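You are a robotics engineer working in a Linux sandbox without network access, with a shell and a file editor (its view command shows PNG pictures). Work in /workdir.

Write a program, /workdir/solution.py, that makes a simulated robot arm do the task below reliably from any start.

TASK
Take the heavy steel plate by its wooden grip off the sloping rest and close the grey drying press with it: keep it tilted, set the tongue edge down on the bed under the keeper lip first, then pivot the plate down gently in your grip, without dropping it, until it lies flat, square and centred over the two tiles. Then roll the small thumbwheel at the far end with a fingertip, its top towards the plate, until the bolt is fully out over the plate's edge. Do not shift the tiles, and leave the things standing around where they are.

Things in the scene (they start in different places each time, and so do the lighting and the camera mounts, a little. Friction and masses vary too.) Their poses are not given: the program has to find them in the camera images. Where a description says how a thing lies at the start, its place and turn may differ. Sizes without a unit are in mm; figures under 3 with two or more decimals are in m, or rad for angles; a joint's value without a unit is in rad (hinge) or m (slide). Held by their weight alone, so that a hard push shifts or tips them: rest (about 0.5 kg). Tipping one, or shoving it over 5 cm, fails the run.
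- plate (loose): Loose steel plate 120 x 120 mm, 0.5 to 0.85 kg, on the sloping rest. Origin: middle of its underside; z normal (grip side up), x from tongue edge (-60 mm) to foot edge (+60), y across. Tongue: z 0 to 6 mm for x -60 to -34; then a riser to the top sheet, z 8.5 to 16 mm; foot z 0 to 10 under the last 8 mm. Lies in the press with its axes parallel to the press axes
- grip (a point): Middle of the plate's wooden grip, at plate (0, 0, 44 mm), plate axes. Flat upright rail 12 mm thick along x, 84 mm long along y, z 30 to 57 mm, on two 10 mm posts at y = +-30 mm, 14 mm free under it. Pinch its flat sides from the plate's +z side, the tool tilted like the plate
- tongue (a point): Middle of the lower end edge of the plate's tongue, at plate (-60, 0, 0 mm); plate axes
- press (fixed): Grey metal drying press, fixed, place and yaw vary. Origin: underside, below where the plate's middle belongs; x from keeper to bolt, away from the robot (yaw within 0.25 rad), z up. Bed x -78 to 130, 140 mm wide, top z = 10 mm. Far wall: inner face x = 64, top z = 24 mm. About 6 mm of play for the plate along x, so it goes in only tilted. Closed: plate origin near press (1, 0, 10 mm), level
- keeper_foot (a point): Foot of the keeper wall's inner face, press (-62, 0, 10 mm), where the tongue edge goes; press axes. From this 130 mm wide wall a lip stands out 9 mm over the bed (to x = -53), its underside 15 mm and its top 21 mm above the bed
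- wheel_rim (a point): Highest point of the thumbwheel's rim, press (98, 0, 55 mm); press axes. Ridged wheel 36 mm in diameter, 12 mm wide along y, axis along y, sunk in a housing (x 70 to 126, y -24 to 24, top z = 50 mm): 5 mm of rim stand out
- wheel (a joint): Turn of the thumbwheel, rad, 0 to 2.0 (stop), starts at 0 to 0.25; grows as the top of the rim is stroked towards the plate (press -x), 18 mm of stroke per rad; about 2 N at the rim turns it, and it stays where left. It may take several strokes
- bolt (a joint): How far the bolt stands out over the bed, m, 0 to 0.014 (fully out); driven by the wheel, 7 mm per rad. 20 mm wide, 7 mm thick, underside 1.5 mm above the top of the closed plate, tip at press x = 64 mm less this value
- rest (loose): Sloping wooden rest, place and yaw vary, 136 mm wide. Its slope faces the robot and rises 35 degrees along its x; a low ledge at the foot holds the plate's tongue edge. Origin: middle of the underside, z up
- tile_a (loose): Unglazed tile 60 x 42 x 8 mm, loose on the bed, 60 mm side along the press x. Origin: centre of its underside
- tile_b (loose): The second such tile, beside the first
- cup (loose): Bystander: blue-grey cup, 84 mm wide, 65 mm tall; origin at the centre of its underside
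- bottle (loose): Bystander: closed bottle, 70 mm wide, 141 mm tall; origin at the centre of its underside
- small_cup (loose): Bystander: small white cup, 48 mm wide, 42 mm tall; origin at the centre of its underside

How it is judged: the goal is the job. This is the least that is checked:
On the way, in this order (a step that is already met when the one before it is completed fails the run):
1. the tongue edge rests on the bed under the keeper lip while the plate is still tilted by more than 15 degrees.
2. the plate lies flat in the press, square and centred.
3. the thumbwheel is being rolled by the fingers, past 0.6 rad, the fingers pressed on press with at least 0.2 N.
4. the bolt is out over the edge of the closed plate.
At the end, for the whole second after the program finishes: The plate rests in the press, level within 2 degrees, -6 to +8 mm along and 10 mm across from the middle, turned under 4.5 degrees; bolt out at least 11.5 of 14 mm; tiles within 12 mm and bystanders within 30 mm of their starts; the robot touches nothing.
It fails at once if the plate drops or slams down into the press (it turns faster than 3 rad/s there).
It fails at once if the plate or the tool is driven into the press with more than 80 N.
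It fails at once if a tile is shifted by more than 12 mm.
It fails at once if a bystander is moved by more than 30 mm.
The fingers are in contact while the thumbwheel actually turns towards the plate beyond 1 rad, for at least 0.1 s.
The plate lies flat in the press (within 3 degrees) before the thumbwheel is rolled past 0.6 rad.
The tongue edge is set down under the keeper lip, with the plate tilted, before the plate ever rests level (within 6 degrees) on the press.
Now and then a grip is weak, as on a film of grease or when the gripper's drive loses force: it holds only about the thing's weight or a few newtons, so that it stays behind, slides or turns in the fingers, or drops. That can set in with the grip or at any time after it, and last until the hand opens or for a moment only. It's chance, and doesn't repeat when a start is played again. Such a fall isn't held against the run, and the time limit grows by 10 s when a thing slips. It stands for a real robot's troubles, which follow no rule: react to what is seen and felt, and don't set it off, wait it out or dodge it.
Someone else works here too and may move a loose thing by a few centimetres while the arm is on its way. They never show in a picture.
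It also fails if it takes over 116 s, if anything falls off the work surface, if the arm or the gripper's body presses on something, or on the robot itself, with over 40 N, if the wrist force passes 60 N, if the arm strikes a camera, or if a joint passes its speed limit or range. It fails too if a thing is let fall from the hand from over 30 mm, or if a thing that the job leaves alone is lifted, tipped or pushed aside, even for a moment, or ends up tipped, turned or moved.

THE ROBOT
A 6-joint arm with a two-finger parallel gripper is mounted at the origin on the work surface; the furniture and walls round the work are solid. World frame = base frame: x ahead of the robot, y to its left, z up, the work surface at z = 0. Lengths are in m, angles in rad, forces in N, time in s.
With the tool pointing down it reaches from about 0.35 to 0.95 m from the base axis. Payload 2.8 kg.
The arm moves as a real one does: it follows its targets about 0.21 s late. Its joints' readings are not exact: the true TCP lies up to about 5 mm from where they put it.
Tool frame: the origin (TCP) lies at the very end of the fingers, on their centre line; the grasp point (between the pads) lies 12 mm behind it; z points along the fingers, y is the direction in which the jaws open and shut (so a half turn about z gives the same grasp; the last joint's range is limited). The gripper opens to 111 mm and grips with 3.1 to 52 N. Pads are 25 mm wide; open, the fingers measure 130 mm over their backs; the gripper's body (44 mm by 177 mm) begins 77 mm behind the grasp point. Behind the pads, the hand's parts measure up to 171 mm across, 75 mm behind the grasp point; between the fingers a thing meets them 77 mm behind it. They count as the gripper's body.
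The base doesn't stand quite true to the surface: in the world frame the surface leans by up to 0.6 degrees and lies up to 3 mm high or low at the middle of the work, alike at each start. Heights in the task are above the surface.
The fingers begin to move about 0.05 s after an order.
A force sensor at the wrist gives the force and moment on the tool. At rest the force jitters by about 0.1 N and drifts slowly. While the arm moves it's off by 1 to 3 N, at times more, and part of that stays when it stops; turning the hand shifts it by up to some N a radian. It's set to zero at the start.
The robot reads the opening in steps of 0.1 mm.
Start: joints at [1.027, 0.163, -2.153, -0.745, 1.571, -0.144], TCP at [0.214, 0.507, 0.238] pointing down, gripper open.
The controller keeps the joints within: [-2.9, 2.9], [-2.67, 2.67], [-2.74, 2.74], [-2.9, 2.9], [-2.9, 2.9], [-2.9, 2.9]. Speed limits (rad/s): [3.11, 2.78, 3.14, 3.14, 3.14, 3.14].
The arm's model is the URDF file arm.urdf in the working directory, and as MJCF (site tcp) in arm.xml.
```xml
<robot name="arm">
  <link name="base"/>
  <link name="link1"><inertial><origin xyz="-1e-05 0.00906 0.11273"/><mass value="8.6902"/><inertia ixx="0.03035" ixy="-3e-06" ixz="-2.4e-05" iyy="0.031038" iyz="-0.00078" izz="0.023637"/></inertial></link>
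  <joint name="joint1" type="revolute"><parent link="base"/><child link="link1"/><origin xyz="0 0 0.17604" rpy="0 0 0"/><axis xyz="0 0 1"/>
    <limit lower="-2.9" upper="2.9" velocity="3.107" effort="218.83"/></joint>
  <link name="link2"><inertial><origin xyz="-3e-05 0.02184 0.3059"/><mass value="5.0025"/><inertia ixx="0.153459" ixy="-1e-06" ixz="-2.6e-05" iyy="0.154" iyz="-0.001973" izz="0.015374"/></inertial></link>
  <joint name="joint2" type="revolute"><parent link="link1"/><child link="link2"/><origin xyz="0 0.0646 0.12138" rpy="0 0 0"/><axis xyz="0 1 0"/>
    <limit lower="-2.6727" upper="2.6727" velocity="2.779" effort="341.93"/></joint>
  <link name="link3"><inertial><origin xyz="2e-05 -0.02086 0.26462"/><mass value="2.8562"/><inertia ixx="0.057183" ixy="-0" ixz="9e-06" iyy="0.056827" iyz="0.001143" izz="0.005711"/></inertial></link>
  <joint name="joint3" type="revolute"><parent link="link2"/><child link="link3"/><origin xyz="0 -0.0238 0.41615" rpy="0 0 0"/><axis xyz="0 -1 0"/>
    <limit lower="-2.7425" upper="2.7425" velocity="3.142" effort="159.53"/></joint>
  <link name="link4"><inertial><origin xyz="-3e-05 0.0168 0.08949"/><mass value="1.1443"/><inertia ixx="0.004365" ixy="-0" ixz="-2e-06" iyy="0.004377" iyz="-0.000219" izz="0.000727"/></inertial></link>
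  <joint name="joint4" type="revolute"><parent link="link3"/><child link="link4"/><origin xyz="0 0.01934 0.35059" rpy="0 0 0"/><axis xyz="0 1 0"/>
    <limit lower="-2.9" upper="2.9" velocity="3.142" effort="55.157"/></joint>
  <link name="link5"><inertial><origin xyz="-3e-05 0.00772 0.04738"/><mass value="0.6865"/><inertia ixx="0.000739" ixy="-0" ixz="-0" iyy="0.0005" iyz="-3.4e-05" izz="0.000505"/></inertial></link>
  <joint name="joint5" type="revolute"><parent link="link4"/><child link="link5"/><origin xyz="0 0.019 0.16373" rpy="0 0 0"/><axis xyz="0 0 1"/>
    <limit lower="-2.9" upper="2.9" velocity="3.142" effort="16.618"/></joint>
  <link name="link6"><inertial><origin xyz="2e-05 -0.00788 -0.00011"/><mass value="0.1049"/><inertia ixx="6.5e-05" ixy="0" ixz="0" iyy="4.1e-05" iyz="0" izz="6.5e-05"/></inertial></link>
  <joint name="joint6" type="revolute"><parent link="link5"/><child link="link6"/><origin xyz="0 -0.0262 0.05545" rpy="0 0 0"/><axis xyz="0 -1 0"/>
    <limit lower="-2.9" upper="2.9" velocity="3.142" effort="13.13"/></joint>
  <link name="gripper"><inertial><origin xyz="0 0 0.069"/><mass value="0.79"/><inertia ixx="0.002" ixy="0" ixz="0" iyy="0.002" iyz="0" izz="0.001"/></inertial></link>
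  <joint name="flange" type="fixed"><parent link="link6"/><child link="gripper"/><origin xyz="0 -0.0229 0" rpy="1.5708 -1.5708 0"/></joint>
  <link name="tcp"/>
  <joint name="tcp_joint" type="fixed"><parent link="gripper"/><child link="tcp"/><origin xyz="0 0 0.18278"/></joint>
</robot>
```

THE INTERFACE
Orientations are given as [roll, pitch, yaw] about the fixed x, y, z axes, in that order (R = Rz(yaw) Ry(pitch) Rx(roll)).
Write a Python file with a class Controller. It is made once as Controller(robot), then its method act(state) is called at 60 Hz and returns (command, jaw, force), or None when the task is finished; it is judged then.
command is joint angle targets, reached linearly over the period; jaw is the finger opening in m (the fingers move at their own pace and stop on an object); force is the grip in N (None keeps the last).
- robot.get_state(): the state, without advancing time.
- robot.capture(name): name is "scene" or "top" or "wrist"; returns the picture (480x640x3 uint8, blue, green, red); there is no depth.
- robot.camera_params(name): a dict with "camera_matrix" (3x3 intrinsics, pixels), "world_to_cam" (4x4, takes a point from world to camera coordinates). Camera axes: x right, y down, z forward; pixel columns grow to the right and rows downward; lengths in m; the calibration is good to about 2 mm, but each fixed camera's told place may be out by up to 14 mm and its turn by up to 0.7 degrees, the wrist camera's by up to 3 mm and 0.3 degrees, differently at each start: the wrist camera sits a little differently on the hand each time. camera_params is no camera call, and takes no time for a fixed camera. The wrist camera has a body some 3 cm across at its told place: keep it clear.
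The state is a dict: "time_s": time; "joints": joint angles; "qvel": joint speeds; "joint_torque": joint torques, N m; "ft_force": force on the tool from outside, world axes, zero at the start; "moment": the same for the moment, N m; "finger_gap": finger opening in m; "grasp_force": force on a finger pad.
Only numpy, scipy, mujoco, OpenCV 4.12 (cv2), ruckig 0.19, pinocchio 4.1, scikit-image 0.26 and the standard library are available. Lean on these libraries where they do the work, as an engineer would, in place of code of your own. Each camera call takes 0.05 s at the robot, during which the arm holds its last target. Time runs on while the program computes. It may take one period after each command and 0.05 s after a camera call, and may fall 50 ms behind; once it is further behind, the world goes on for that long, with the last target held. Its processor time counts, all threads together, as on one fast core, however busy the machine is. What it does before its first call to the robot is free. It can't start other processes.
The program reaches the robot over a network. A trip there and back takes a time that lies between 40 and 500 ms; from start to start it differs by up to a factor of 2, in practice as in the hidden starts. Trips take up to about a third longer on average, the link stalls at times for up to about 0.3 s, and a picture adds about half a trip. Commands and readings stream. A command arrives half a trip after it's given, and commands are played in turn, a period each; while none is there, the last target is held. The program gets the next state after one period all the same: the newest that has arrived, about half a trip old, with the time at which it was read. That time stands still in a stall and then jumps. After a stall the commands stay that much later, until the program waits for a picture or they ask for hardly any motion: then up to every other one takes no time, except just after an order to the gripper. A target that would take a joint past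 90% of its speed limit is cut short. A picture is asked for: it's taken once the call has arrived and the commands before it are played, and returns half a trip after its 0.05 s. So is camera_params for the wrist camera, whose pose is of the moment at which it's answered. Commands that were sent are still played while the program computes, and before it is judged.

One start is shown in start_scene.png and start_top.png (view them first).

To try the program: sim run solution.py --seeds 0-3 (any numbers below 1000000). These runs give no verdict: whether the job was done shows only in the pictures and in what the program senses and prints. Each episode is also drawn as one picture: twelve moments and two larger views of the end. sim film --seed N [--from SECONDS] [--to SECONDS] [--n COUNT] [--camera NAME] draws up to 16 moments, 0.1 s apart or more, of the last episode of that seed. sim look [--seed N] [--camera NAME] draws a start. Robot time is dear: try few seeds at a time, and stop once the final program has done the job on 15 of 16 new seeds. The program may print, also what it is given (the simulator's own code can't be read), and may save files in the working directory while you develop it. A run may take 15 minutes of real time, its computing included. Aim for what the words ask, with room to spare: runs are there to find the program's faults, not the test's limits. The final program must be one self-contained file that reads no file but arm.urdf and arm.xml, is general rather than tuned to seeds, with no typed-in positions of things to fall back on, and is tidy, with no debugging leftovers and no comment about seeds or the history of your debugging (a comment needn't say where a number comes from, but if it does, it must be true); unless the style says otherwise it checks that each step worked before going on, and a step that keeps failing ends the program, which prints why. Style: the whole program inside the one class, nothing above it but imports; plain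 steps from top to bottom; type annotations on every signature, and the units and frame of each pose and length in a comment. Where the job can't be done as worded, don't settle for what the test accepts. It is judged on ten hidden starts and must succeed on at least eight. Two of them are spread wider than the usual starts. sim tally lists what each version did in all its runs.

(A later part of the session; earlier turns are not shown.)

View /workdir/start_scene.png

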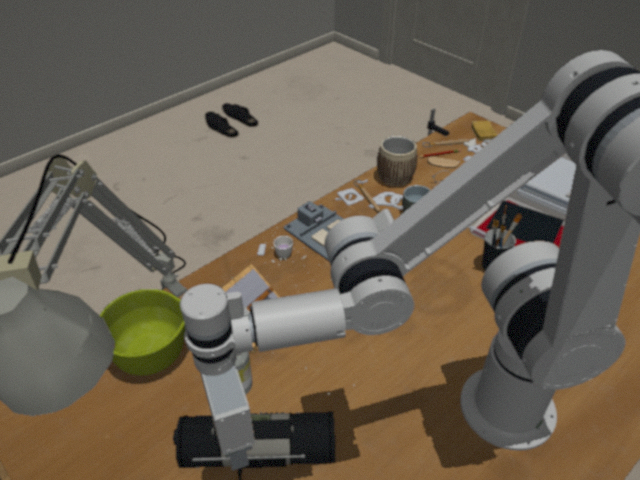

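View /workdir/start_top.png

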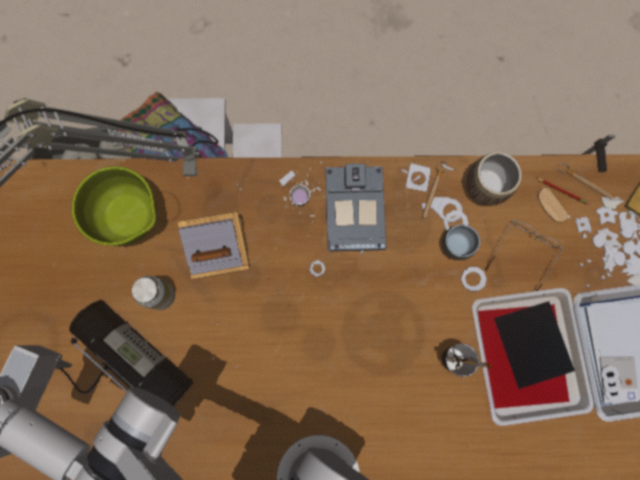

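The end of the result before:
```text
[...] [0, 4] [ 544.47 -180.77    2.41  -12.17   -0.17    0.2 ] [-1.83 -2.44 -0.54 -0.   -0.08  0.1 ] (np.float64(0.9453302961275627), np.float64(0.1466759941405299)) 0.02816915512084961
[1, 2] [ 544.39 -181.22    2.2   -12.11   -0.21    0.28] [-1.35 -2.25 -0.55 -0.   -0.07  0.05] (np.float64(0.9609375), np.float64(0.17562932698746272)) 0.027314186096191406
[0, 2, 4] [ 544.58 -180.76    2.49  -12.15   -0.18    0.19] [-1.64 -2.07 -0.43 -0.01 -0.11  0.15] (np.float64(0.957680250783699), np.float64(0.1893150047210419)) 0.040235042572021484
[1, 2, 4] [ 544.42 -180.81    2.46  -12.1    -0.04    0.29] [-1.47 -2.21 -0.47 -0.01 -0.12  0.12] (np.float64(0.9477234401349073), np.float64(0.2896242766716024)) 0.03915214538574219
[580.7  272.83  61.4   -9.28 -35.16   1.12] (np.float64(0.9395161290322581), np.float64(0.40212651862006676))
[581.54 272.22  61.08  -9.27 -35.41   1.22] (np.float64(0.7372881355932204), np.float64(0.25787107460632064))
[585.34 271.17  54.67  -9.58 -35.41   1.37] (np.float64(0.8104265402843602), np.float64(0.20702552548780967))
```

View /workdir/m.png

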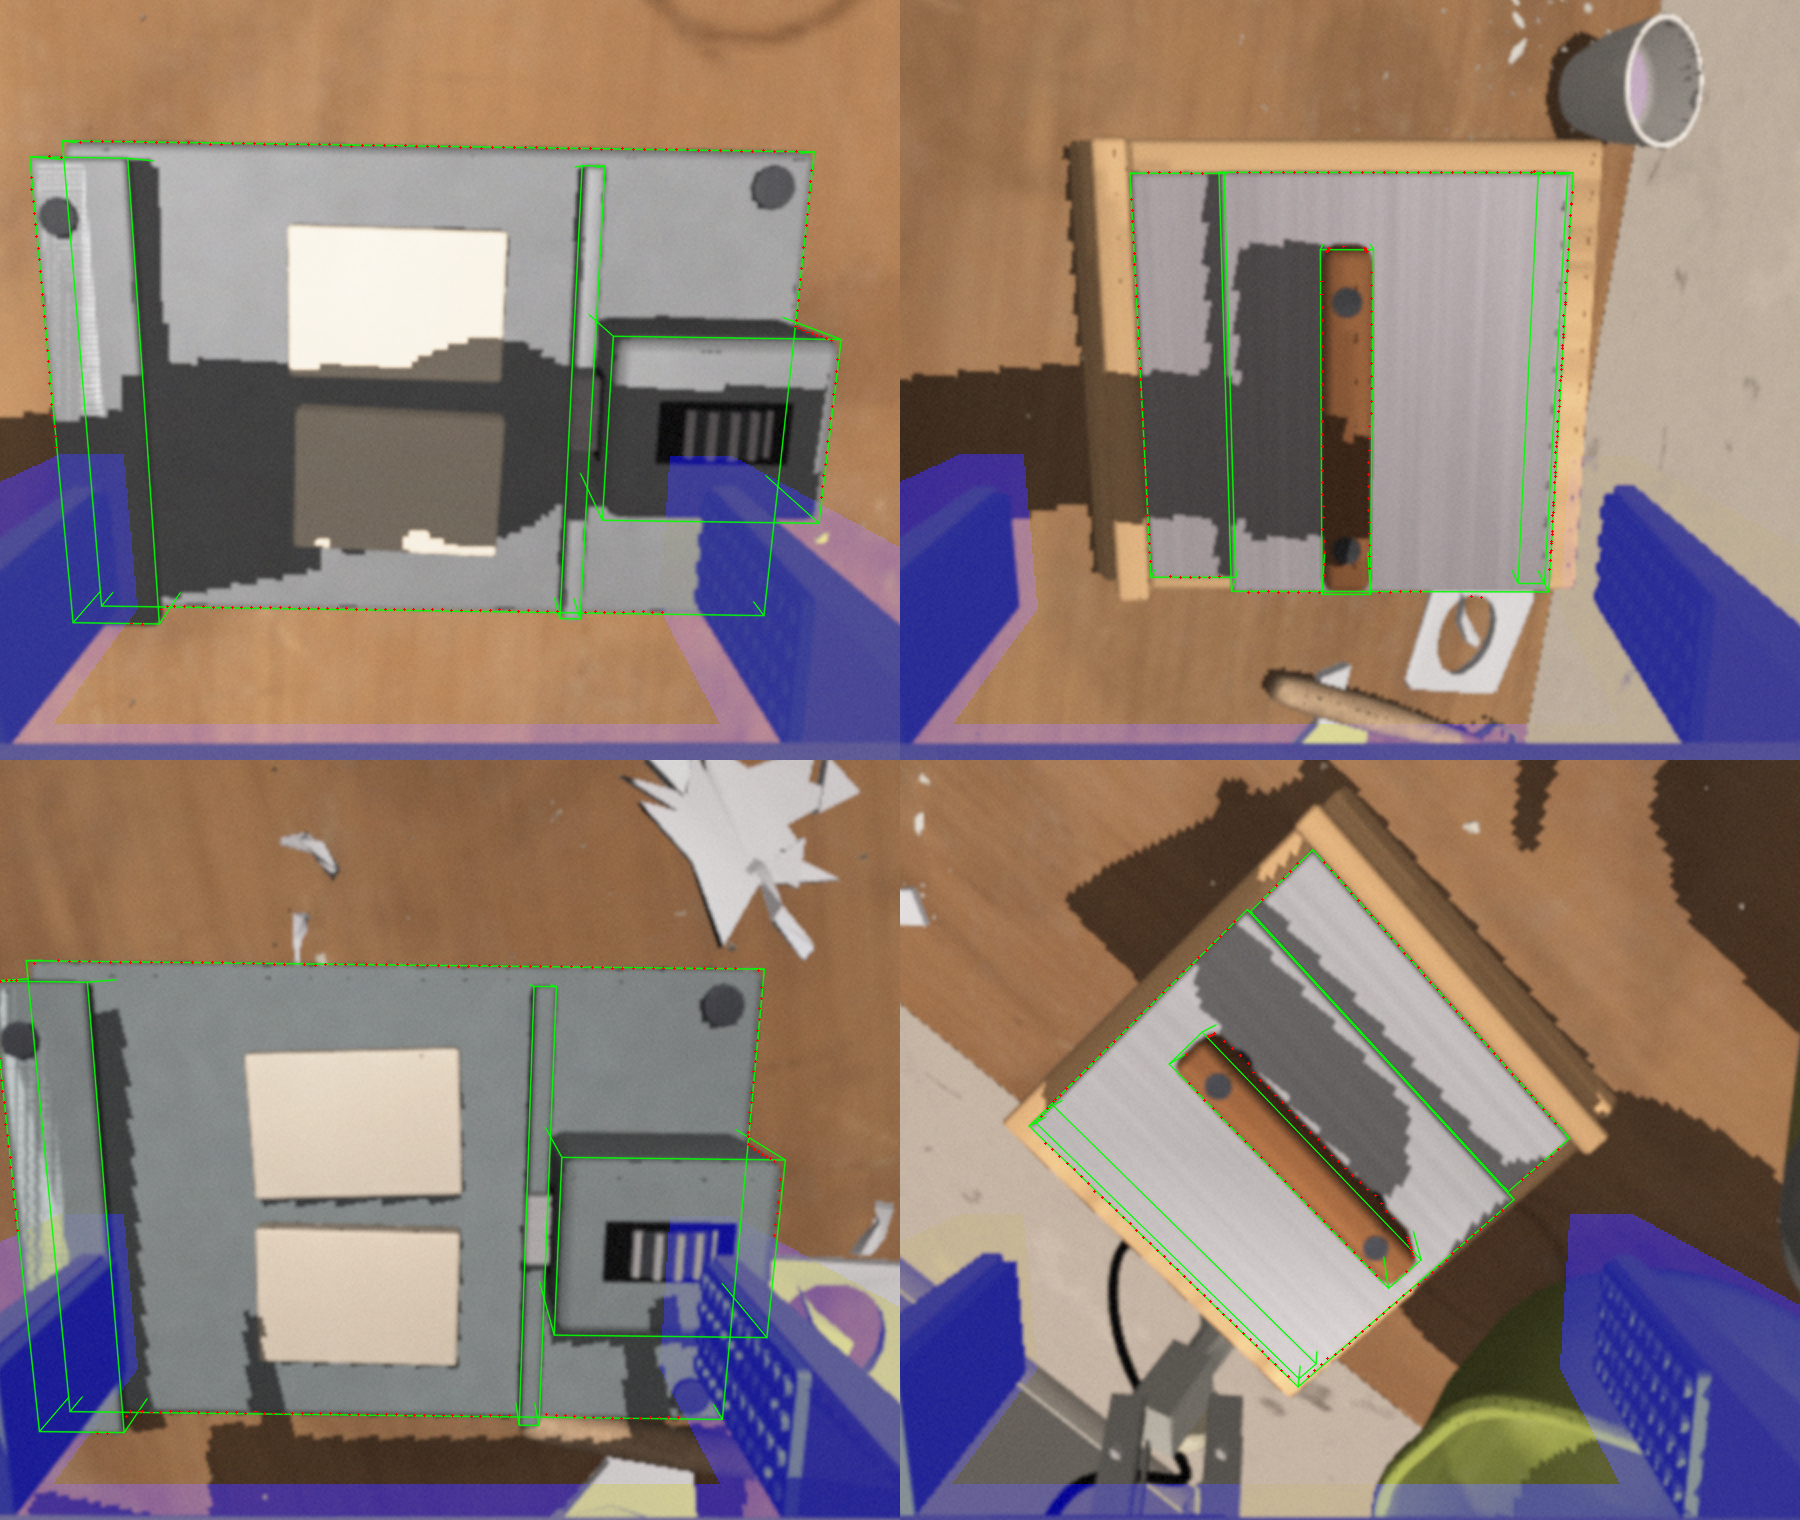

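```bash
cd /workdir; cat > solution.py <<'E'
import itertools
from collections import deque
from typing import Any, Callable, Generator, Iterable, Optional

import cv2
import mujoco
import numpy as np
import ruckig
from scipy.ndimage import map_coordinates
from scipy.spatial.transform import Rotation


class Controller:
    """Closes the drying press with the steel plate, then bolts it.

    Lengths are in m, angles in rad, forces in N, times in s. A pose is a 4x4 matrix, in the
    world frame unless its comment names another. Steps are generators that yield once a period.
    """

    Steps = Generator[None, None, Any]

    DT = 1 / 60
    # Boxes (x from, x to, half width in y, z from, z to), m.
    PRESS = np.array([[-78, 130, 70, 0, 10], [-78, -53, 65, 10, 31],  # press frame
                      [64, 70, 65, 10, 24], [70, 126, 24, 10, 50]]) / 1000
    PLATE = np.array([[-60, -34, 60, 0, 6], [-34, 60, 60, 8.5, 16],  # plate frame
                      [52, 60, 60, 0, 10]]) / 1000
    RAIL = np.array([[-6, 6, 42, 30, 57]]) / 1000  # plate frame
    REST_TILT = np.radians(35)
    REST_HEIGHT = 0.059  # plate origin above the work surface while on the rest, m
    ENTRY_TILT = np.radians(30)  # of the plate as it enters the press
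    GRIP_FORCE = 50.0
    JOINT_RANGE = np.array([2.9, 2.67, 2.74, 2.9, 2.9, 2.9])  # either way from zero, rad
    # Rough capsules round the robot: body, the two ends in that body's frame (m), radius (m).
    CAPSULES = {
        "base": ("world", (0, 0, 0, 0, 0, 0.2), 0.075),
        "shoulder": ("link1", (0, -0.06, 0.121, 0, 0.1, 0.121), 0.085),
        "upper_arm": ("link2", (0, 0.025, 0, 0, 0.025, 0.416), 0.04),
        "elbow": ("link2", (0, -0.08, 0.416, 0, 0.06, 0.416), 0.065),
        "forearm": ("link3", (0, -0.025, 0, 0, -0.025, 0.35), 0.03),
        "wrist_drive": ("link4", (0, -0.06, 0, 0, 0.03, 0), 0.05),
        "wrist_tube": ("link4", (0, 0.019, 0, 0, 0.019, 0.2), 0.038),
        "wrist_head": ("link5", (0, -0.03, 0.055, 0, 0.05, 0.055), 0.03),
        "hand_front": ("gripper", (0, -0.07, 0.073, 0, 0.07, 0.073), 0.028),
        "hand_back": ("gripper", (0, -0.07, 0.023, 0, 0.07, 0.023), 0.028),
        "camera": ("gripper", (0, 0, 0, 0.065, 0.01, 0.02), 0.025),
        "fingers": ("gripper", (0, -0.04, 0.165, 0, 0.04, 0.165), 0.025),
    }

    def __init__(self, robot: Any) -> None:
        cv2.setNumThreads(1)
        self.build_model()
        self.robot = robot
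        self.state = robot.get_state()
        self.q = np.array(self.state["joints"], float)  # joint targets, rad
        self.jaw, self.force = 0.111, self.GRIP_FORCE  # orders to the gripper, m and N
        self.recent: deque = deque([self.state], maxlen=12)
        self.steps = self.job()

    def act(self, state: dict) -> Optional[tuple]:
        self.state = state
        if state["time_s"] > self.recent[-1]["time_s"]:
            self.recent.append(state)
        try:
            next(self.steps)
        except StopIteration:
            return None
        except RuntimeError as why:
            print(f"Stopped at {state['time_s']:.1f} s: {why}")
            return None
        return self.q, self.jaw, self.force

    # ------------------------------------------------------------------ the job

    def job(self) -> Steps:
        self.survey()
        yield from self.measure_press()
        yield from self.pick_plate()
        yield from self.carry_plate()
        yield from self.seat_tongue()
        yield from self.pivot_plate()
        yield from self.let_go()
        yield from self.roll_wheel()

    def survey(self) -> None:
        """Finds the press, the plate and the bottle roughly, in the top camera's picture."""
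        wrist = self.robot.camera_params("wrist")
        self.lens = np.array(wrist["camera_matrix"])
        self.mount = np.linalg.inv(wrist["world_to_cam"] @ self.fk(self.q))  # camera, tool frame
        top = self.robot.camera_params("top")
        camera = top["camera_matrix"] @ np.array(top["world_to_cam"])[:3]
        image = self.robot.capture("top")
        grey = self.greyness(image)
        middle = np.array([0.55, 0.0])  # of the arm's reach, world x and y, m
        turns = np.arange(-0.4, 0.41, 0.05)
        press_score, self.press = self.match(
            grey, camera, self.pose([*middle, 0]), (0.3, 0.5), turns,
            [((-0.098, 0.15, 0.09, 0.01), -1.0), ((-0.078, 0.13, 0.07, 0.01), 1.0)])
        plate_score, self.plate = self.match_plate(
            grey, camera, self.pose([*middle, self.REST_HEIGHT], 0, self.REST_TILT), (0.3, 0.5))
        if min(press_score, plate_score) < 0.45:
            raise RuntimeError("the press or the plate is not in the top picture")
        self.data.mocap_pos[0, :2] = self.find_bottle(image, grey, camera)

    def measure_press(self) -> Steps:
        """Two opposite wrist views give the pose of the press and the camera's true mount."""
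        rough = self.press
        views = []
        for side in (1, -1):
            view = self.press @ self.pose([0.025, 0, 0.17]) @ self.downward(side * np.pi / 2)
            yield from self.travel(view)
            views.append((yield from self.look()))
            if side == 1:
                self.press, _, _ = self.fit(views, rough, self.PRESS, self.PRESS[:0],
                                            [0.03, 0.03, 0.004, 0.008, 0.008, 0.1], 50)
        self.press, self.mount, share = self.fit(views, self.press, self.PRESS, self.PRESS[:0],
                                                 [0.03, 0.03, 0.004, 0.008, 0.008, 0.1], 12, True)
        if share < 0.5:
            raise RuntimeError("the wrist camera can't make out the press")
        error = self.press[:2, 3] - rough[:2, 3]  # of the top camera, world x and y, m
        self.plate[:2, 3] += error
        self.data.mocap_pos[0, :2] += error

    def pick_plate(self) -> Steps:
        self.jaw = 0.06
        for _ in range(4):
            grasp = self.choose_grasp()
            yield from self.travel(self.plate @ self.pose([0.02, 0, 0.07]) @ grasp)
            view = yield from self.look()
            before = self.plate
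            _, guess = self.match_plate(view["grey"], self.camera(view), before, (0.07, 0.07), 0.4)
            self.plate, _, share = self.fit([view], guess, self.PLATE, self.RAIL,
                                            [0.02, 0.02, 0.02, 0.03, 0.03, 0.1], 25)
            shift, turn = self.difference(before, self.plate)
            if share > 0.5 and shift < 0.015 and turn < 0.12:
                break
        else:
            raise RuntimeError("the plate can't be made out from above its grip")
        yield from self.move(self.plate @ self.pose([0.001, 0, 0]) @ grasp, 0.08)
        yield from self.settle()
        self.empty = self.felt()
        self.jaw = 0.0
        yield from self.until(lambda: self.state["grasp_force"] > 0.7 * self.GRIP_FORCE, 2.0)
        self.held = np.linalg.inv(grasp)  # plate, tool frame
        yield from self.move(self.pose([0, 0, 0.035]) @ self.fk(self.q), 0.06)
        yield from self.check_hold()

    def check_hold(self) -> Steps:
        view = yield from self.look()
        plate, _, share = self.fit([view], view["hand"] @ self.held, self.PLATE, self.RAIL,
                                   [0.001, 0.01, 0.01, 0.1, 0.005, 0.005], 20)
        self.held = np.linalg.inv(view["hand"]) @ plate

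    def carry_plate(self) -> Steps:
        tool = np.linalg.inv(self.held)
        start = self.fk(self.q) @ self.held
        goal = self.entry(-0.04, 0.045, self.ENTRY_TILT)
        rise = self.pose([0, 0, self.headroom(start, goal)])
        yield from self.move(rise @ start @ tool, 0.1)
        yield from self.move(rise @ goal @ tool, 0.2)
        yield from self.move(self.entry(-0.044, 0.027, self.ENTRY_TILT) @ tool, 0.08)
        yield from self.check_hold()

    def seat_tongue(self) -> Steps:
        tool = np.linalg.inv(self.held)
        yield from self.move(self.entry(-0.0455, 0.006, self.ENTRY_TILT) @ tool, 0.03)
        yield from self.move(self.entry(-0.053, 0.003, self.ENTRY_TILT) @ tool, 0.02)
        yield from self.settle()
        self.hanging = self.felt()
        yield from self.touch(-self.press[:3, 2], 0.009, 3.0)
        yield from self.settle()
        yield from self.touch(-self.press[:3, 0], 0.012, 6.0)
        yield from self.settle()

    def pivot_plate(self) -> Steps:
        tool = np.linalg.inv(self.held)
        tongue = np.linalg.inv(self.press) @ self.fk(self.q) @ self.held @ self.pose([-0.06, 0, 0])
        x, z = tongue[0, 3], tongue[2, 3] - 0.01
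        for s in self.profile(self.ENTRY_TILT, 0.15, 0.3):
            tilt = self.ENTRY_TILT * (1 - s)
            self.aim(self.entry(x - 0.001 * s, z, tilt) @ tool)
            yield
        yield from self.settle()
        yield from self.touch(-self.press[:3, 2], 0.004, 6.0)
        yield from self.settle()

    def let_go(self) -> Steps:
        self.jaw = 0.05
        yield from self.until(lambda: self.state["finger_gap"] > 0.03, 2.0)
        yield from self.move(self.pose([0, 0, 0.07]) @ self.fk(self.q), 0.15)
        yield from self.look()

    def roll_wheel(self) -> Steps:
        def tip(x: float, z: float) -> np.ndarray:
            return self.press @ self.pose([0.098 + x, 0, 0.055 + z]) @ self.downward(0)
        yield from self.travel(tip(-0.05, 0.06))
        yield from self.look()
        self.jaw = 0.0
        for _ in range(3):
            yield from self.move(tip(0.009, 0.006), 0.1)
            yield from self.settle()
            yield from self.touch(-self.press[:3, 2], 0.01, 6.0)
            yield from self.settle()
            yield from self.move(self.fk(self.q) @ self.pose([-0.019, 0, 0]), 0.012)
            yield from self.move(tip(-0.01, 0.006), 0.05)
        self.jaw = 0.06
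        yield from self.move(tip(-0.05, 0.06), 0.1)
        yield from self.look()

    # ------------------------------------------------------------------ planning

    def entry(self, x: float, z: float, tilt: float) -> np.ndarray:
        """Plate pose with the tongue edge at press x (m), z (m) above the bed."""
        return self.press @ self.pose([x, 0, 0.01 + z], 0, tilt) @ self.pose([0.06, 0, 0])

    def choose_grasp(self) -> np.ndarray:
        """Tool pose in the plate frame: on the grip, leant about the jaw axis no more than it
        takes to keep the folded arm clear of itself and of the bottle."""
        above = self.entry(-0.04, 0.06, self.ENTRY_TILT)
        lifted = self.pose([0, 0, 0.05]) @ self.plate
        stops = [self.plate @ self.pose([0.02, 0, 0.07]), self.plate, lifted,
                 self.blend(lifted, above, 0.33), self.blend(lifted, above, 0.67), above,
                 self.entry(-0.059, 0, self.ENTRY_TILT), self.entry(-0.06, 0, 0)]
        best, best_room = None, -np.inf
        for lean, side in itertools.product(np.radians([0, 10, 20, 30, 38, 45]), (-1, 1)):
            grasp = (self.nudge([0, 0, 0.044, side * lean, 0, 0]) @ self.downward(side * np.pi / 2)
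                     @ self.pose([0, 0, 0.012]))
            room = min(self.room(self.solve(stop @ grasp)) for stop in stops)
            if room > best_room:
                best, best_room = grasp, room
            if room > 0.035:
                break
        if best_room < -0.005:
            raise RuntimeError("the arm has no room to take the plate to the press")
        return best

    def headroom(self, start: np.ndarray, goal: np.ndarray) -> float:
        """How much higher (m) than straight from start to goal the plate must be carried."""
        x, y = np.meshgrid(np.linspace(-0.06, 0.06, 7), np.linspace(-0.06, 0.06, 7))
        underside = np.stack([x.ravel(), y.ravel(), 0 * x.ravel(), 0 * x.ravel() + 1])  # plate frame
        swept = np.hstack([self.blend(start, goal, s) @ underside for s in np.linspace(0, 1, 30)])
        x, y, z, _ = np.linalg.inv(self.plate) @ swept
        over = (np.abs(x) < 0.09) & (np.abs(y) < 0.085)
        need = [0.0, np.max((0.018 - z[over]) / self.plate[2, 2], initial=0)]
        x, y, z, _ = np.linalg.inv(self.press) @ swept
        for x0, x1, half, _, top in self.PRESS:
            over = (x > x0 - 0.01) & (x < x1 + 0.01) & (np.abs(y) < half + 0.01)
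            need.append(np.max(top + 0.012 - z[over], initial=0))
        return max(need)

    def build_model(self) -> None:
        spec = mujoco.MjSpec.from_file("arm.xml")
        for name, (body, ends, radius) in self.CAPSULES.items():
            spec.body(body).add_geom(name=name, type=mujoco.mjtGeom.mjGEOM_CAPSULE, fromto=ends,
                                     size=[radius, 0, 0])
        bottle = spec.worldbody.add_body(mocap=True, pos=[0, 0, 0.0705])
        bottle.add_geom(name="bottle", type=mujoco.mjtGeom.mjGEOM_CYLINDER, size=[0.035, 0.0705, 0])
        self.model = spec.compile()
        self.data = mujoco.MjData(self.model)
        names = list(self.CAPSULES)
        pairs = [("wrist_drive", "base"), ("wrist_drive", "shoulder"), ("wrist_drive", "upper_arm"),
                 ("wrist_tube", "upper_arm"), ("wrist_head", "upper_arm"), ("wrist_head", "elbow"),
                 ("wrist_head", "forearm")]
        pairs += [(name, "bottle") for name in names[names.index("forearm"):]]
        self.pairs = [(self.model.geom(a).id, self.model.geom(b).id) for a, b in pairs]

    def room(self, q: np.ndarray) -> float:
        """The arm's least clearance (m) from itself and the bottle; negative out of range."""
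        if np.any(np.abs(q) > self.JOINT_RANGE - 0.02):
            return -1.0
        self.fk(q)
        return min(mujoco.mj_geomDistance(self.model, self.data, a, b, 0.1, None)
                   for a, b in self.pairs)

    # ------------------------------------------------------------------ motion

    def travel(self, goal: np.ndarray) -> Steps:
        """Quick joint move to a tool pose, by way of a higher point if the direct way is tight."""
        end = self.solve(goal)
        if self.room(end) < -0.005:
            raise RuntimeError("a pose is out of the arm's reach")
        enough = min(0.03, self.room(self.q) - 0.005, self.room(end) - 0.005)
        middle = self.fk((self.q + end) / 2)
        vias = [(self.q + end) / 2] + [self.solve(self.pose([0, 0, up]) @ middle)
                                       for up in (0.04, 0.08, 0.12, 0.18)]
        for via in vias:
            bulge = via - (self.q + end) / 2
            length = np.abs(end - self.q + 4 * np.sign(end - self.q) * np.abs(bulge))
            s = self.profile(np.max(length * [2, 2, 2, 1.3, 1.3, 1]), 2.2, 4.5)[:, None]
            path = self.q + s * (end - self.q) + 4 * s * (1 - s) * bulge
            if min(self.room(q) for q in path[::3]) >= enough:
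                break
        else:
            raise RuntimeError("no free way round the bottle")
        for self.q in path:
            yield

    def move(self, goal: np.ndarray, speed: float) -> Steps:
        """Straight move of the tool at up to speed (m/s)."""
        start = self.fk(self.q)
        shift, turn = self.difference(start, goal)
        for s in self.profile(max(shift, 0.2 * turn), speed, 0.4):
            self.aim(self.blend(start, goal, s))
            yield

    def touch(self, direction: np.ndarray, reach: float, push: float) -> Steps:
        """Creeps along a world direction for up to reach (m) until push (N) more opposes it."""
        start, free = self.fk(self.q), self.felt()
        for s in self.profile(reach, 0.003, 0.05):
            if (free - self.felt(3)) @ direction > push:
                self.aim(self.pose(direction * (direction @ (self.hand() - start)[:3, 3])) @ start)
                return True
            self.aim(self.pose(direction * reach * s) @ start)
            yield
        return False

    def settle(self) -> Steps:
        """Holds until the arm has reached its targets and the readings are of an arm at rest."""
        yield from self.until(lambda: np.abs(self.state["joints"] - self.q).max() < 0.001, 1.0)
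        yield from self.until(lambda: False, 0.2)

    def until(self, done: Callable[[], bool], patience: float) -> Steps:
        """Holds until done() or for patience (s); returns which."""
        for _ in range(round(patience / self.DT)):
            if done():
                return True
            yield
        return False

    def profile(self, length: float, speed: float, acceleration: float) -> np.ndarray:
        """Share of a jerk-limited move that is done at the end of each period."""
        length = max(length, 1e-5)
        order, path = ruckig.InputParameter(1), ruckig.Trajectory(1)
        order.current_position, order.target_position = [0.0], [length]
        order.max_velocity, order.max_acceleration = [speed], [acceleration]
        order.max_jerk = [8 * acceleration]
        ruckig.Ruckig(1).calculate(order, path)
        times = np.linspace(0, path.duration, int(path.duration / self.DT) + 2)[1:]
        return np.array([path.at_time(t)[0][0] for t in times]) / length

    def felt(self, count: int = 12) -> np.ndarray:
        """Force on the tool (N, world axes), averaged over the newest readings."""
        return np.mean([state["ft_force"] for state in list(self.recent)[-count:]], axis=0)

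    def hand(self) -> np.ndarray:
        """The tool pose as last read."""
        return self.fk(self.state["joints"])

    def aim(self, tool: np.ndarray) -> None:
        q = self.ik(tool, self.q)
        if np.any(np.abs(q) > self.JOINT_RANGE):
            raise RuntimeError("a joint would leave its range")
        self.q = q

    def solve(self, tool: np.ndarray) -> np.ndarray:
        """Joints for a tool pose, with the elbow up and the wrist as at the start."""
        bearing = np.arctan2(tool[1, 3], tool[0, 3])
        spin = (bearing - np.arctan2(tool[1, 0], tool[0, 0]) + np.pi) % (2 * np.pi) - np.pi
        return self.ik(tool, np.array([bearing, 0.7, -2.2, -1.6, np.pi / 2, spin]))

    def ik(self, tool: np.ndarray, q: np.ndarray) -> np.ndarray:
        jacobian = np.zeros((6, 6))
        for _ in range(30):
            now = self.fk(q)
            turn = cv2.Rodrigues(tool[:3, :3] @ now[:3, :3].T)[0][:, 0]
            error = np.concatenate([tool[:3, 3] - now[:3, 3], turn])
            if np.abs(error).max() < 1e-5:
                return q
            mujoco.mj_comPos(self.model, self.data)
            mujoco.mj_jacSite(self.model, self.data, jacobian[:3], jacobian[3:], 0)
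            step = np.linalg.solve(jacobian, error)
            q = q + step * min(1.0, 0.4 / np.abs(step).max())
        return np.full(6, 2 * np.pi)

    def fk(self, q: np.ndarray) -> np.ndarray:
        self.data.qpos[:] = q
        mujoco.mj_kinematics(self.model, self.data)
        tool = np.eye(4)
        tool[:3, :3], tool[:3, 3] = self.data.site_xmat[0].reshape(3, 3), self.data.site_xpos[0]
        return tool

    # ------------------------------------------------------------------ vision

    def look(self) -> Steps:
        """Takes a wrist picture at rest; returns it with the maps that the fits work on."""
        yield from self.until(lambda: False, 0.35)
        image = self.robot.capture("wrist")
        self.state = self.robot.get_state()
        smooth = cv2.GaussianBlur(image.astype(np.float32), (0, 0), 0.7)
        blue, red = smooth[..., 0], smooth[..., 2]
        # Pixels that the hand itself fills: its body along the bottom, and the fingers.
        hidden = np.zeros(image.shape[:2], np.uint8)
        hidden[392:] = 1
        camera, half = self.lens @ np.linalg.inv(self.mount)[:3], self.state["finger_gap"] / 2
        for side in (-1, 1):
            finger = np.array([[x, side * (half + y), z] for x in (-0.016, 0.016)  # tool frame, m
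                               for y, z in ((-0.003, 0.003), (0.009, 0.003), (-0.003, -0.06),
                                            (0.022, -0.06))])
            self.fill(hidden, self.project(camera, finger), 1)
        hidden[372:] = 1
        grey = self.greyness(image)
        grey[hidden > 0] = 0.5
        return {"image": image, "wood": (red - blue) / (red + blue + 8), "grey": grey,
                "hidden": hidden, "hand": self.hand()}

    def camera(self, view: dict) -> np.ndarray:
        """3x4 matrix from world points to a wrist view's pixels."""
        return self.lens @ np.linalg.inv(view["hand"] @ self.mount)[:3]

    def greyness(self, image: np.ndarray) -> np.ndarray:
        """1 on grey things and 0 on wood, in light or shade."""
        saturation = cv2.cvtColor(cv2.GaussianBlur(image, (3, 3), 0), cv2.COLOR_BGR2HSV)[..., 1]
        return np.clip((0.55 - saturation.astype(np.float32) / 255) / 0.2, 0, 1)

    def overhead(self, values: np.ndarray, camera: np.ndarray, middle: np.ndarray,
                 span: tuple) -> tuple:
        """Resamples a picture's values on a level 4 mm grid, span (world x and y, m) either way of
        a world point. Returns the map and the 4x3 matrix from its cells to world points."""
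        rows, columns = np.round(np.array(span) / 0.004).astype(int)
        grid = np.array([[0, 0.004, middle[0] - 0.004 * rows], [0.004, 0, middle[1] - 0.004 * columns],
                         [0, 0, middle[2]], [0, 0, 1]])
        level = cv2.warpPerspective(values, camera @ grid, (2 * columns + 1, 2 * rows + 1),
                                    flags=cv2.INTER_LINEAR | cv2.WARP_INVERSE_MAP, borderValue=0.5)
        return level, grid

    def match(self, grey: np.ndarray, camera: np.ndarray, around: np.ndarray, span: tuple,
              turns: Iterable[float], patches: list) -> tuple:
        """Slides and turns a pattern over the table, from the pose around; returns the best score
        and pose. A patch is a rectangle (x from, x to, half width, z; m, the thing's frame) and
        the weight of its mean greyness; later patches cover earlier ones."""
        level, grid = self.overhead(grey, camera, around[:3, 3], (span[0] + 0.16, span[1] + 0.16))
        to_cells = np.linalg.inv(camera @ grid) @ camera
        corner = self.project(to_cells, around[None, :3, 3]) - 40
        best = (-np.inf, around)
        for turn in turns:
            pose = self.pose([0, 0, 0], turn) @ around
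            pose[:3, 3] = around[:3, 3]
            labels = np.zeros((81, 81), np.uint8)
            for label, ((x0, x1, half, z), _) in enumerate(patches, 1):
                points = self.corners(np.array([x0, x1, half, z, z]))
                self.fill(labels, self.project(to_cells @ pose, points) - corner, label)
            kernel = sum(weight * (labels == label) / max(1, np.sum(labels == label))
                         for label, (_, weight) in enumerate(patches, 1))
            scores = cv2.matchTemplate(level, kernel.astype(np.float32), cv2.TM_CCORR)
            _, score, _, (column, row) = cv2.minMaxLoc(scores)
            pose[:, 3] = grid @ [column + 40, row + 40, 1]
            if score > best[0]:
                best = (score, pose)
        return best

    def match_plate(self, grey: np.ndarray, camera: np.ndarray, around: np.ndarray, span: tuple,
                    turn: float = 0.9) -> tuple:
        """The plate shows as a grey square on wood with a wooden bar across it."""
        return self.match(grey, camera, around, span, np.arange(-turn, turn + 0.01, 0.05),
                          [((-0.075, 0.075, 0.075, 0.01), -0.5), ((-0.06, 0.06, 0.06, 0.012), 1.0),
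                           ((-0.006, 0.006, 0.042, 0.05), -0.5)])

    def find_bottle(self, image: np.ndarray, grey: np.ndarray, camera: np.ndarray) -> np.ndarray:
        """World x and y (m) of the bottle, by its white cap."""
        white = grey * image.max(axis=2).astype(np.float32) / 255
        level, grid = self.overhead(white, camera, np.array([0.5, 0, 0.141]), (0.4, 0.6))
        radius = 0.004 * np.hypot(*np.mgrid[-15:16, -15:16])
        cap, ring = radius < 0.026, (radius > 0.036) & (radius < 0.06)
        kernel = (cap / cap.sum() - ring / ring.sum()).astype(np.float32)
        _, _, _, (column, row) = cv2.minMaxLoc(cv2.matchTemplate(level, kernel, cv2.TM_CCORR))
        return (grid @ [column + 15, row + 15, 1])[:2]

    def fit(self, views: list, guess: np.ndarray, grey: np.ndarray, wood: np.ndarray, doubt: list,
            reach: float, calibrate: bool = False) -> tuple:
        """Fits a thing of grey and wooden boxes to the edges in wrist views. doubt is the spread
        of the guess (3 m and 3 rad, the thing's frame) and reach the first search range (pixels).
        Returns its pose, the camera's mount and the share of the outline that was found."""
        spread = np.concatenate([doubt, np.repeat([0.002, 0.003], 3) * (1 if calibrate else 1e-3)])

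        def cameras(x: np.ndarray) -> list:
            mount, pose = self.mount @ self.nudge(x[6:]), guess @ self.nudge(x[:6])
            return [self.lens @ (np.linalg.inv(view["hand"] @ mount) @ pose)[:3] for view in views]

        def misses(x: np.ndarray) -> np.ndarray:
            return np.concatenate([np.sum((self.project(camera, points) - pixels) * normals, axis=1)
                                   for camera, (points, normals, pixels, _) in zip(cameras(x), found)])

        x = np.zeros(12)
        for radius in [reach / 2 ** i for i in range(5) if reach / 2 ** i > 4] + [3, 3]:
            found = [self.edges(view, camera, grey, wood, radius)
                     for view, camera in zip(views, cameras(x))]
            slopes = np.array([misses(x + step) - misses(x) for step in np.diag(spread) / 1000]).T * 1000
            for _ in range(5):
                miss = misses(x)
                weight = 1 / (9 + (12 * miss / radius) ** 2)
                x = x - spread * np.linalg.solve(slopes.T @ (weight[:, None] * slopes) + np.eye(12),
                                                 slopes.T @ (weight * miss) + x / spread)
        share = np.sum(np.abs(misses(x)) < 1.5) / max(60, sum(edge[3] for edge in found))
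        return guess @ self.nudge(x[:6]), self.mount @ self.nudge(x[6:]), share

    def edges(self, view: dict, camera: np.ndarray, grey: np.ndarray, wood: np.ndarray,
              radius: float) -> tuple:
        """Looks across a thing's outline, radius pixels either way, for the step from grey to wood.
        Returns the points (m, the thing's frame), normals and pixels found, and the number tried."""
        on_grey, on_wood = np.zeros((2, 480, 640), np.uint8)
        for mask, boxes in ((on_grey, grey), (on_wood, wood)):
            for box in boxes:
                self.fill(mask, self.project(camera, self.corners(box)), 1)
        points, normals = self.outline(camera, grey)
        pixels = self.project(camera, points)
        keep = self.sample(on_grey | on_wood, pixels + 3 * normals) == 0
        keep &= self.sample(on_wood, pixels - 3 * normals) == 0
        inner, outward = self.outline(camera, wood)
        backed = self.sample(on_grey, self.project(camera, inner) + 4 * outward) == 1
        points = np.vstack([points[keep], inner[backed]])
        normals = np.vstack([normals[keep], -outward[backed]])
        keep = self.sample(view["hidden"], self.project(camera, points)) == 0
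        points, normals = points[keep], normals[keep]
        pixels = self.project(camera, points)

        offsets = np.arange(-radius - 2, radius + 2.1, 0.5)
        across = self.sample(view["wood"], pixels[:, None] + offsets[:, None] * normals[:, None], 1)
        steps, offsets = across[:, 6:] - across[:, :-6], offsets[3:-3]
        peak = np.argmax((steps * (1 - 0.3 * np.abs(offsets) / radius))[:, 1:-1], axis=1) + 1
        left, top, right = (steps[np.arange(len(peak)), peak + i] for i in (-1, 0, 1))
        fine = np.clip(0.5 * (left - right) / np.minimum(left - 2 * top + right, -1e-6), -1, 1)
        pixels = pixels + (offsets[peak] + 0.5 * fine)[:, None] * normals
        clear = top > 0.09
        return points[clear], normals[clear], pixels[clear], len(peak)

    def outline(self, camera: np.ndarray, boxes: np.ndarray) -> tuple:
        """Points 3 mm apart round each box's silhouette, and their outward normals in the picture."""
        points, normals = [np.zeros((0, 3))], [np.zeros((0, 2))]
        for box in boxes:
            corners = self.corners(box)
            pixels = self.project(camera, corners)
            hull = cv2.convexHull(pixels.astype(np.float32), returnPoints=False)[:, 0]
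            for a, b in zip(hull, np.roll(hull, -1)):
                length = np.linalg.norm(corners[b] - corners[a])
                shares = np.arange(0.005, length - 0.004, 0.003) / length
                along = (pixels[b] - pixels[a]) / np.linalg.norm(pixels[b] - pixels[a])
                points.append(corners[a] + shares[:, None] * (corners[b] - corners[a]))
                normals.append(np.tile([along[1], -along[0]], (len(shares), 1)))
        return np.vstack(points), np.vstack(normals)

    # ------------------------------------------------------------------ geometry

    @staticmethod
    def pose(place: Iterable[float], yaw: float = 0.0, tilt: float = 0.0) -> np.ndarray:
        """Pose at place (m), turned by yaw about z, its x axis rising by tilt."""
        pose = np.eye(4)
        pose[:3, :3], pose[:3, 3] = Rotation.from_euler("ZY", [yaw, -tilt]).as_matrix(), place
        return pose

    @staticmethod
    def downward(yaw: float) -> np.ndarray:
        """Tool pose pointing down a frame's z axis, with the camera's side at yaw."""
        return Controller.pose([0, 0, 0], yaw) @ np.diag([1.0, -1.0, -1.0, 1.0])

    @staticmethod
    def nudge(change: Iterable[float]) -> np.ndarray:
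        """Pose from a shift (m) and a rotation vector (rad)."""
        change, pose = np.array(change, float), np.eye(4)
        pose[:3, :3], pose[:3, 3] = cv2.Rodrigues(change[3:])[0], change[:3]
        return pose

    @staticmethod
    def blend(start: np.ndarray, goal: np.ndarray, share: float) -> np.ndarray:
        change = np.linalg.inv(start) @ goal
        turn = Rotation.from_matrix(change[:3, :3]).as_rotvec()
        return start @ Controller.nudge(share * np.concatenate([change[:3, 3], turn]))

    @staticmethod
    def difference(a: np.ndarray, b: np.ndarray) -> tuple:
        """Distance (m) and angle (rad) between two poses."""
        return (np.linalg.norm(a[:3, 3] - b[:3, 3]),
                Rotation.from_matrix(a[:3, :3].T @ b[:3, :3]).magnitude())

    @staticmethod
    def corners(box: np.ndarray) -> np.ndarray:
        return np.array(list(itertools.product(box[:2], (-box[2], box[2]), box[3:])))

    @staticmethod
    def project(camera: np.ndarray, points: np.ndarray) -> np.ndarray:
        rays = points @ camera[:, :3].T + camera[:, 3]
        return rays[:, :2] / rays[:, 2:]

    @staticmethod
    def fill(mask: np.ndarray, pixels: np.ndarray, value: int) -> None:
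        cv2.fillConvexPoly(mask, cv2.convexHull(np.round(16 * pixels).astype(np.int32)), value, shift=4)

    @staticmethod
    def sample(values: np.ndarray, pixels: np.ndarray, order: int = 0) -> np.ndarray:
        """Values at pixels (column, row). Off the picture a mask reads 1, a smooth map its border."""
        return map_coordinates(values, [pixels[..., 1], pixels[..., 0]], order=order, cval=1,
                               mode="nearest" if order else "constant")
E
cat > devtail.py <<'E'


import pickle, os, time, traceback, inspect
_Base = Controller
def _show(T): return np.r_[T[:3,3]*1e3, Rotation.from_matrix(T[:3,:3]).as_euler('ZYX',degrees=True)].round(1)
class Controller(_Base):
    def __init__(s, robot):
        np.set_printoptions(precision=2,suppress=True,linewidth=170)
        s.L=[];s.V=[];s.E=[]
        super().__init__(robot)
    def say(s,*a): print('%.1f'%s.state['time_s'],*a)
    def act(s, st):
        s.L.append(np.r_[st['time_s'],s.q,st['joints'],st['ft_force'],st['moment'],st['finger_gap'],st['grasp_force']])
        try: r=super().act(st)
        except Exception: traceback.print_exc(file=__import__('sys').stdout); r=None
        if r is None or len(s.L)%600==0: s.dump()
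        return r
    def dump(s):
        if not hasattr(s,'tag'): s.tag='%d_%d'%tuple(s.rough[:2,3]*1e3); print('tag',s.tag)
        pickle.dump(dict(L=np.array(s.L),V=s.V,E=s.E,press=s.press,mount=s.mount,lens=s.lens,held=getattr(s,'held',None),plate=s.plate),open('d/r_%s.pkl'%s.tag,'wb'))
    def survey(s):
        super().survey(); s.rough=s.press.copy(); s.say('survey',_show(s.press),_show(s.plate),s.data.mocap_pos[0])
    def look(s):
        v=yield from super().look()
        s.V.append(dict(image=v['image'],hand=v['hand'],t=s.state['time_s'],gap=s.state['finger_gap'],held=getattr(s,'held',None),plate=s.plate)); return v
    def fit(s,views,guess,*a,**k):
        r=super().fit(views,guess,*a,**k); s.say('  fit#%d'%(len(s.V)-1),_show(r[0]),'vs guess',_show(np.linalg.inv(guess)@r[0]),np.round(r[2:],2)); return r
    def choose_grasp(s):
        g=super().choose_grasp(); s.say('  lean %.0f side %.0f'%(np.degrees(np.arccos(-g[2,2])),np.sign(g[1,0])),'room %.0f'%(1e3*s.room(s.solve(s.plate@g)))); return g
    def headroom(s,*a):
        h=super().headroom(*a); s.say('  headroom',round(h,3)); return h
    def touch(s,*a,**k):
        r=yield from super().touch(*a,**k)
        T=np.linalg.inv(s.press)@s.fk(s.q)
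        s.say('  touch',r,'tcp',T[:3,3]*1e3,'tongue',(T@s.held@[-.06,0,0,1])[:3]*1e3,s.felt(3)); return r
def _wrap(n):
    def f(s,*a,**k):
        s.E.append((s.state['time_s'],n)); r=yield from getattr(_Base,n)(s,*a,**k)
        s.say(n,'->',r if not isinstance(r,(dict,np.ndarray)) else '','F',s.felt(),'gap %.1f g %.0f'%(s.state['finger_gap']*1e3,s.state['grasp_force'])); return r
    setattr(Controller,n,f)
for _n,_f in list(vars(_Base).items()):
    if inspect.isgeneratorfunction(_f) and _n not in ('job','look','touch','move','travel','until','settle','follow'): _wrap(_n)
E
cat > go.sh <<'E'
cat solution.py devtail.py $2 > dev.py; sim run dev.py --seeds $1
E
sh go.sh 3
```

```text
seed 3: ran (70.06 s)
  peaks (forces smoothed over 0.04 s; joint_speed as a share of its limit): {'wrist_N': 44.51, 'joint_speed': 0.69}
  printed:
    0.0 survey [518.  212.    0.    2.9   0.    0. ] [ 570.  -152.    59.    11.5  -35.     0. ] [0.44 0.38 0.07]
    3.6   fit#0 [523.7 221.3   2.5   2.1  -0.    0.2] vs guess [ 6.2  9.   2.5 -0.8 -0.   0.2] [0.96]
    6.8   fit#1 [521.2 224.4   2.6   2.1  -0.2   0.3] vs guess [-2.4  3.1  0.1 -0.  -0.1  0.1] [0.96]
    6.8 measure_press -> None F [-0.64 -0.68 -0.38] gap 111.0 g 0
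    6.8   lean 0 side -1 room 73
    9.4   fit#2 [ 569.2 -145.7   65.9   10.4  -35.4   -0.8] vs guess [ 0.5 -1.4  8.1  1.5 -0.4  0.3] [0.79]
    tag 518_211
    14.8   fit#3 [ 571.5 -143.4   99.5   10.5  -35.4   -1. ] vs guess [ 0.4  1.8 -2.6  0.1  0.  -0.2] [0.63]
    14.8 check_hold -> None F [-0.79 -1.4  -6.14] gap 11.8 g 50
    14.8 pick_plate -> None F [-0.79 -1.4  -6.14] gap 11.8 g 50
    14.8   headroom 0.001
    19.2   fit#4 [528.8 224.5  71.1   1.8 -30.2   0.2] vs guess [ 0.1  0.2  1.  -0.  -0.  -0.2] [0.39]
    19.2 check_hold -> None F [-0.25 -0.94 -5.46] gap 11.8 g 50
    19.2 carry_plate -> None F [-0.25 -0.94 -5.46] gap 11.8 g 50
    23.0   touch True tcp [-18.3   -2.16  70.95] tongue [-53.01  -0.    12.13] [ 0.11 -0.56 -2.86]
    27.6   touch True tcp [-25.05  -2.16  70.95] tongue [-59.75  -0.    12.13] [ 8.66 -0.62 -6.63]
    28.8 seat_tongue -> None F [13.94 -1.34 -6.92] gap 11.8 g 50
    35.6   touch False tcp [-1.28 -2.16 41.73] tongue [-60.75  -0.     8.14] [13.16 -5.13 20.13]
    36.8 pivot_plate -> None F [-3.97 -9.45 43.4 ] gap 11.8 g 50
    39.7 let_go -> None F [-1.16 -1.08 -0.07] gap 50.0 g 0
    47.5   touch True tcp [107.  -0.  56.] tongue [105.08 -59.46  22.38] [-0.27 -2.84  6.39]
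    55.3   touch True tcp [107.    -0.    56.14] tongue [105.08 -59.46  22.52] [-0.51 -2.81  6.01]
    63.0   touch True tcp [106.99  -0.    56.16] tongue [105.07 -59.46  22.54] [-1.18 -1.39  6.05]
    68.5 roll_wheel -> None F [ 0.6   0.09 -0.07] gap 60.0 g 0
seed 3 drawn, picture: /workdir/pics/film_6_3.png
1 run
```

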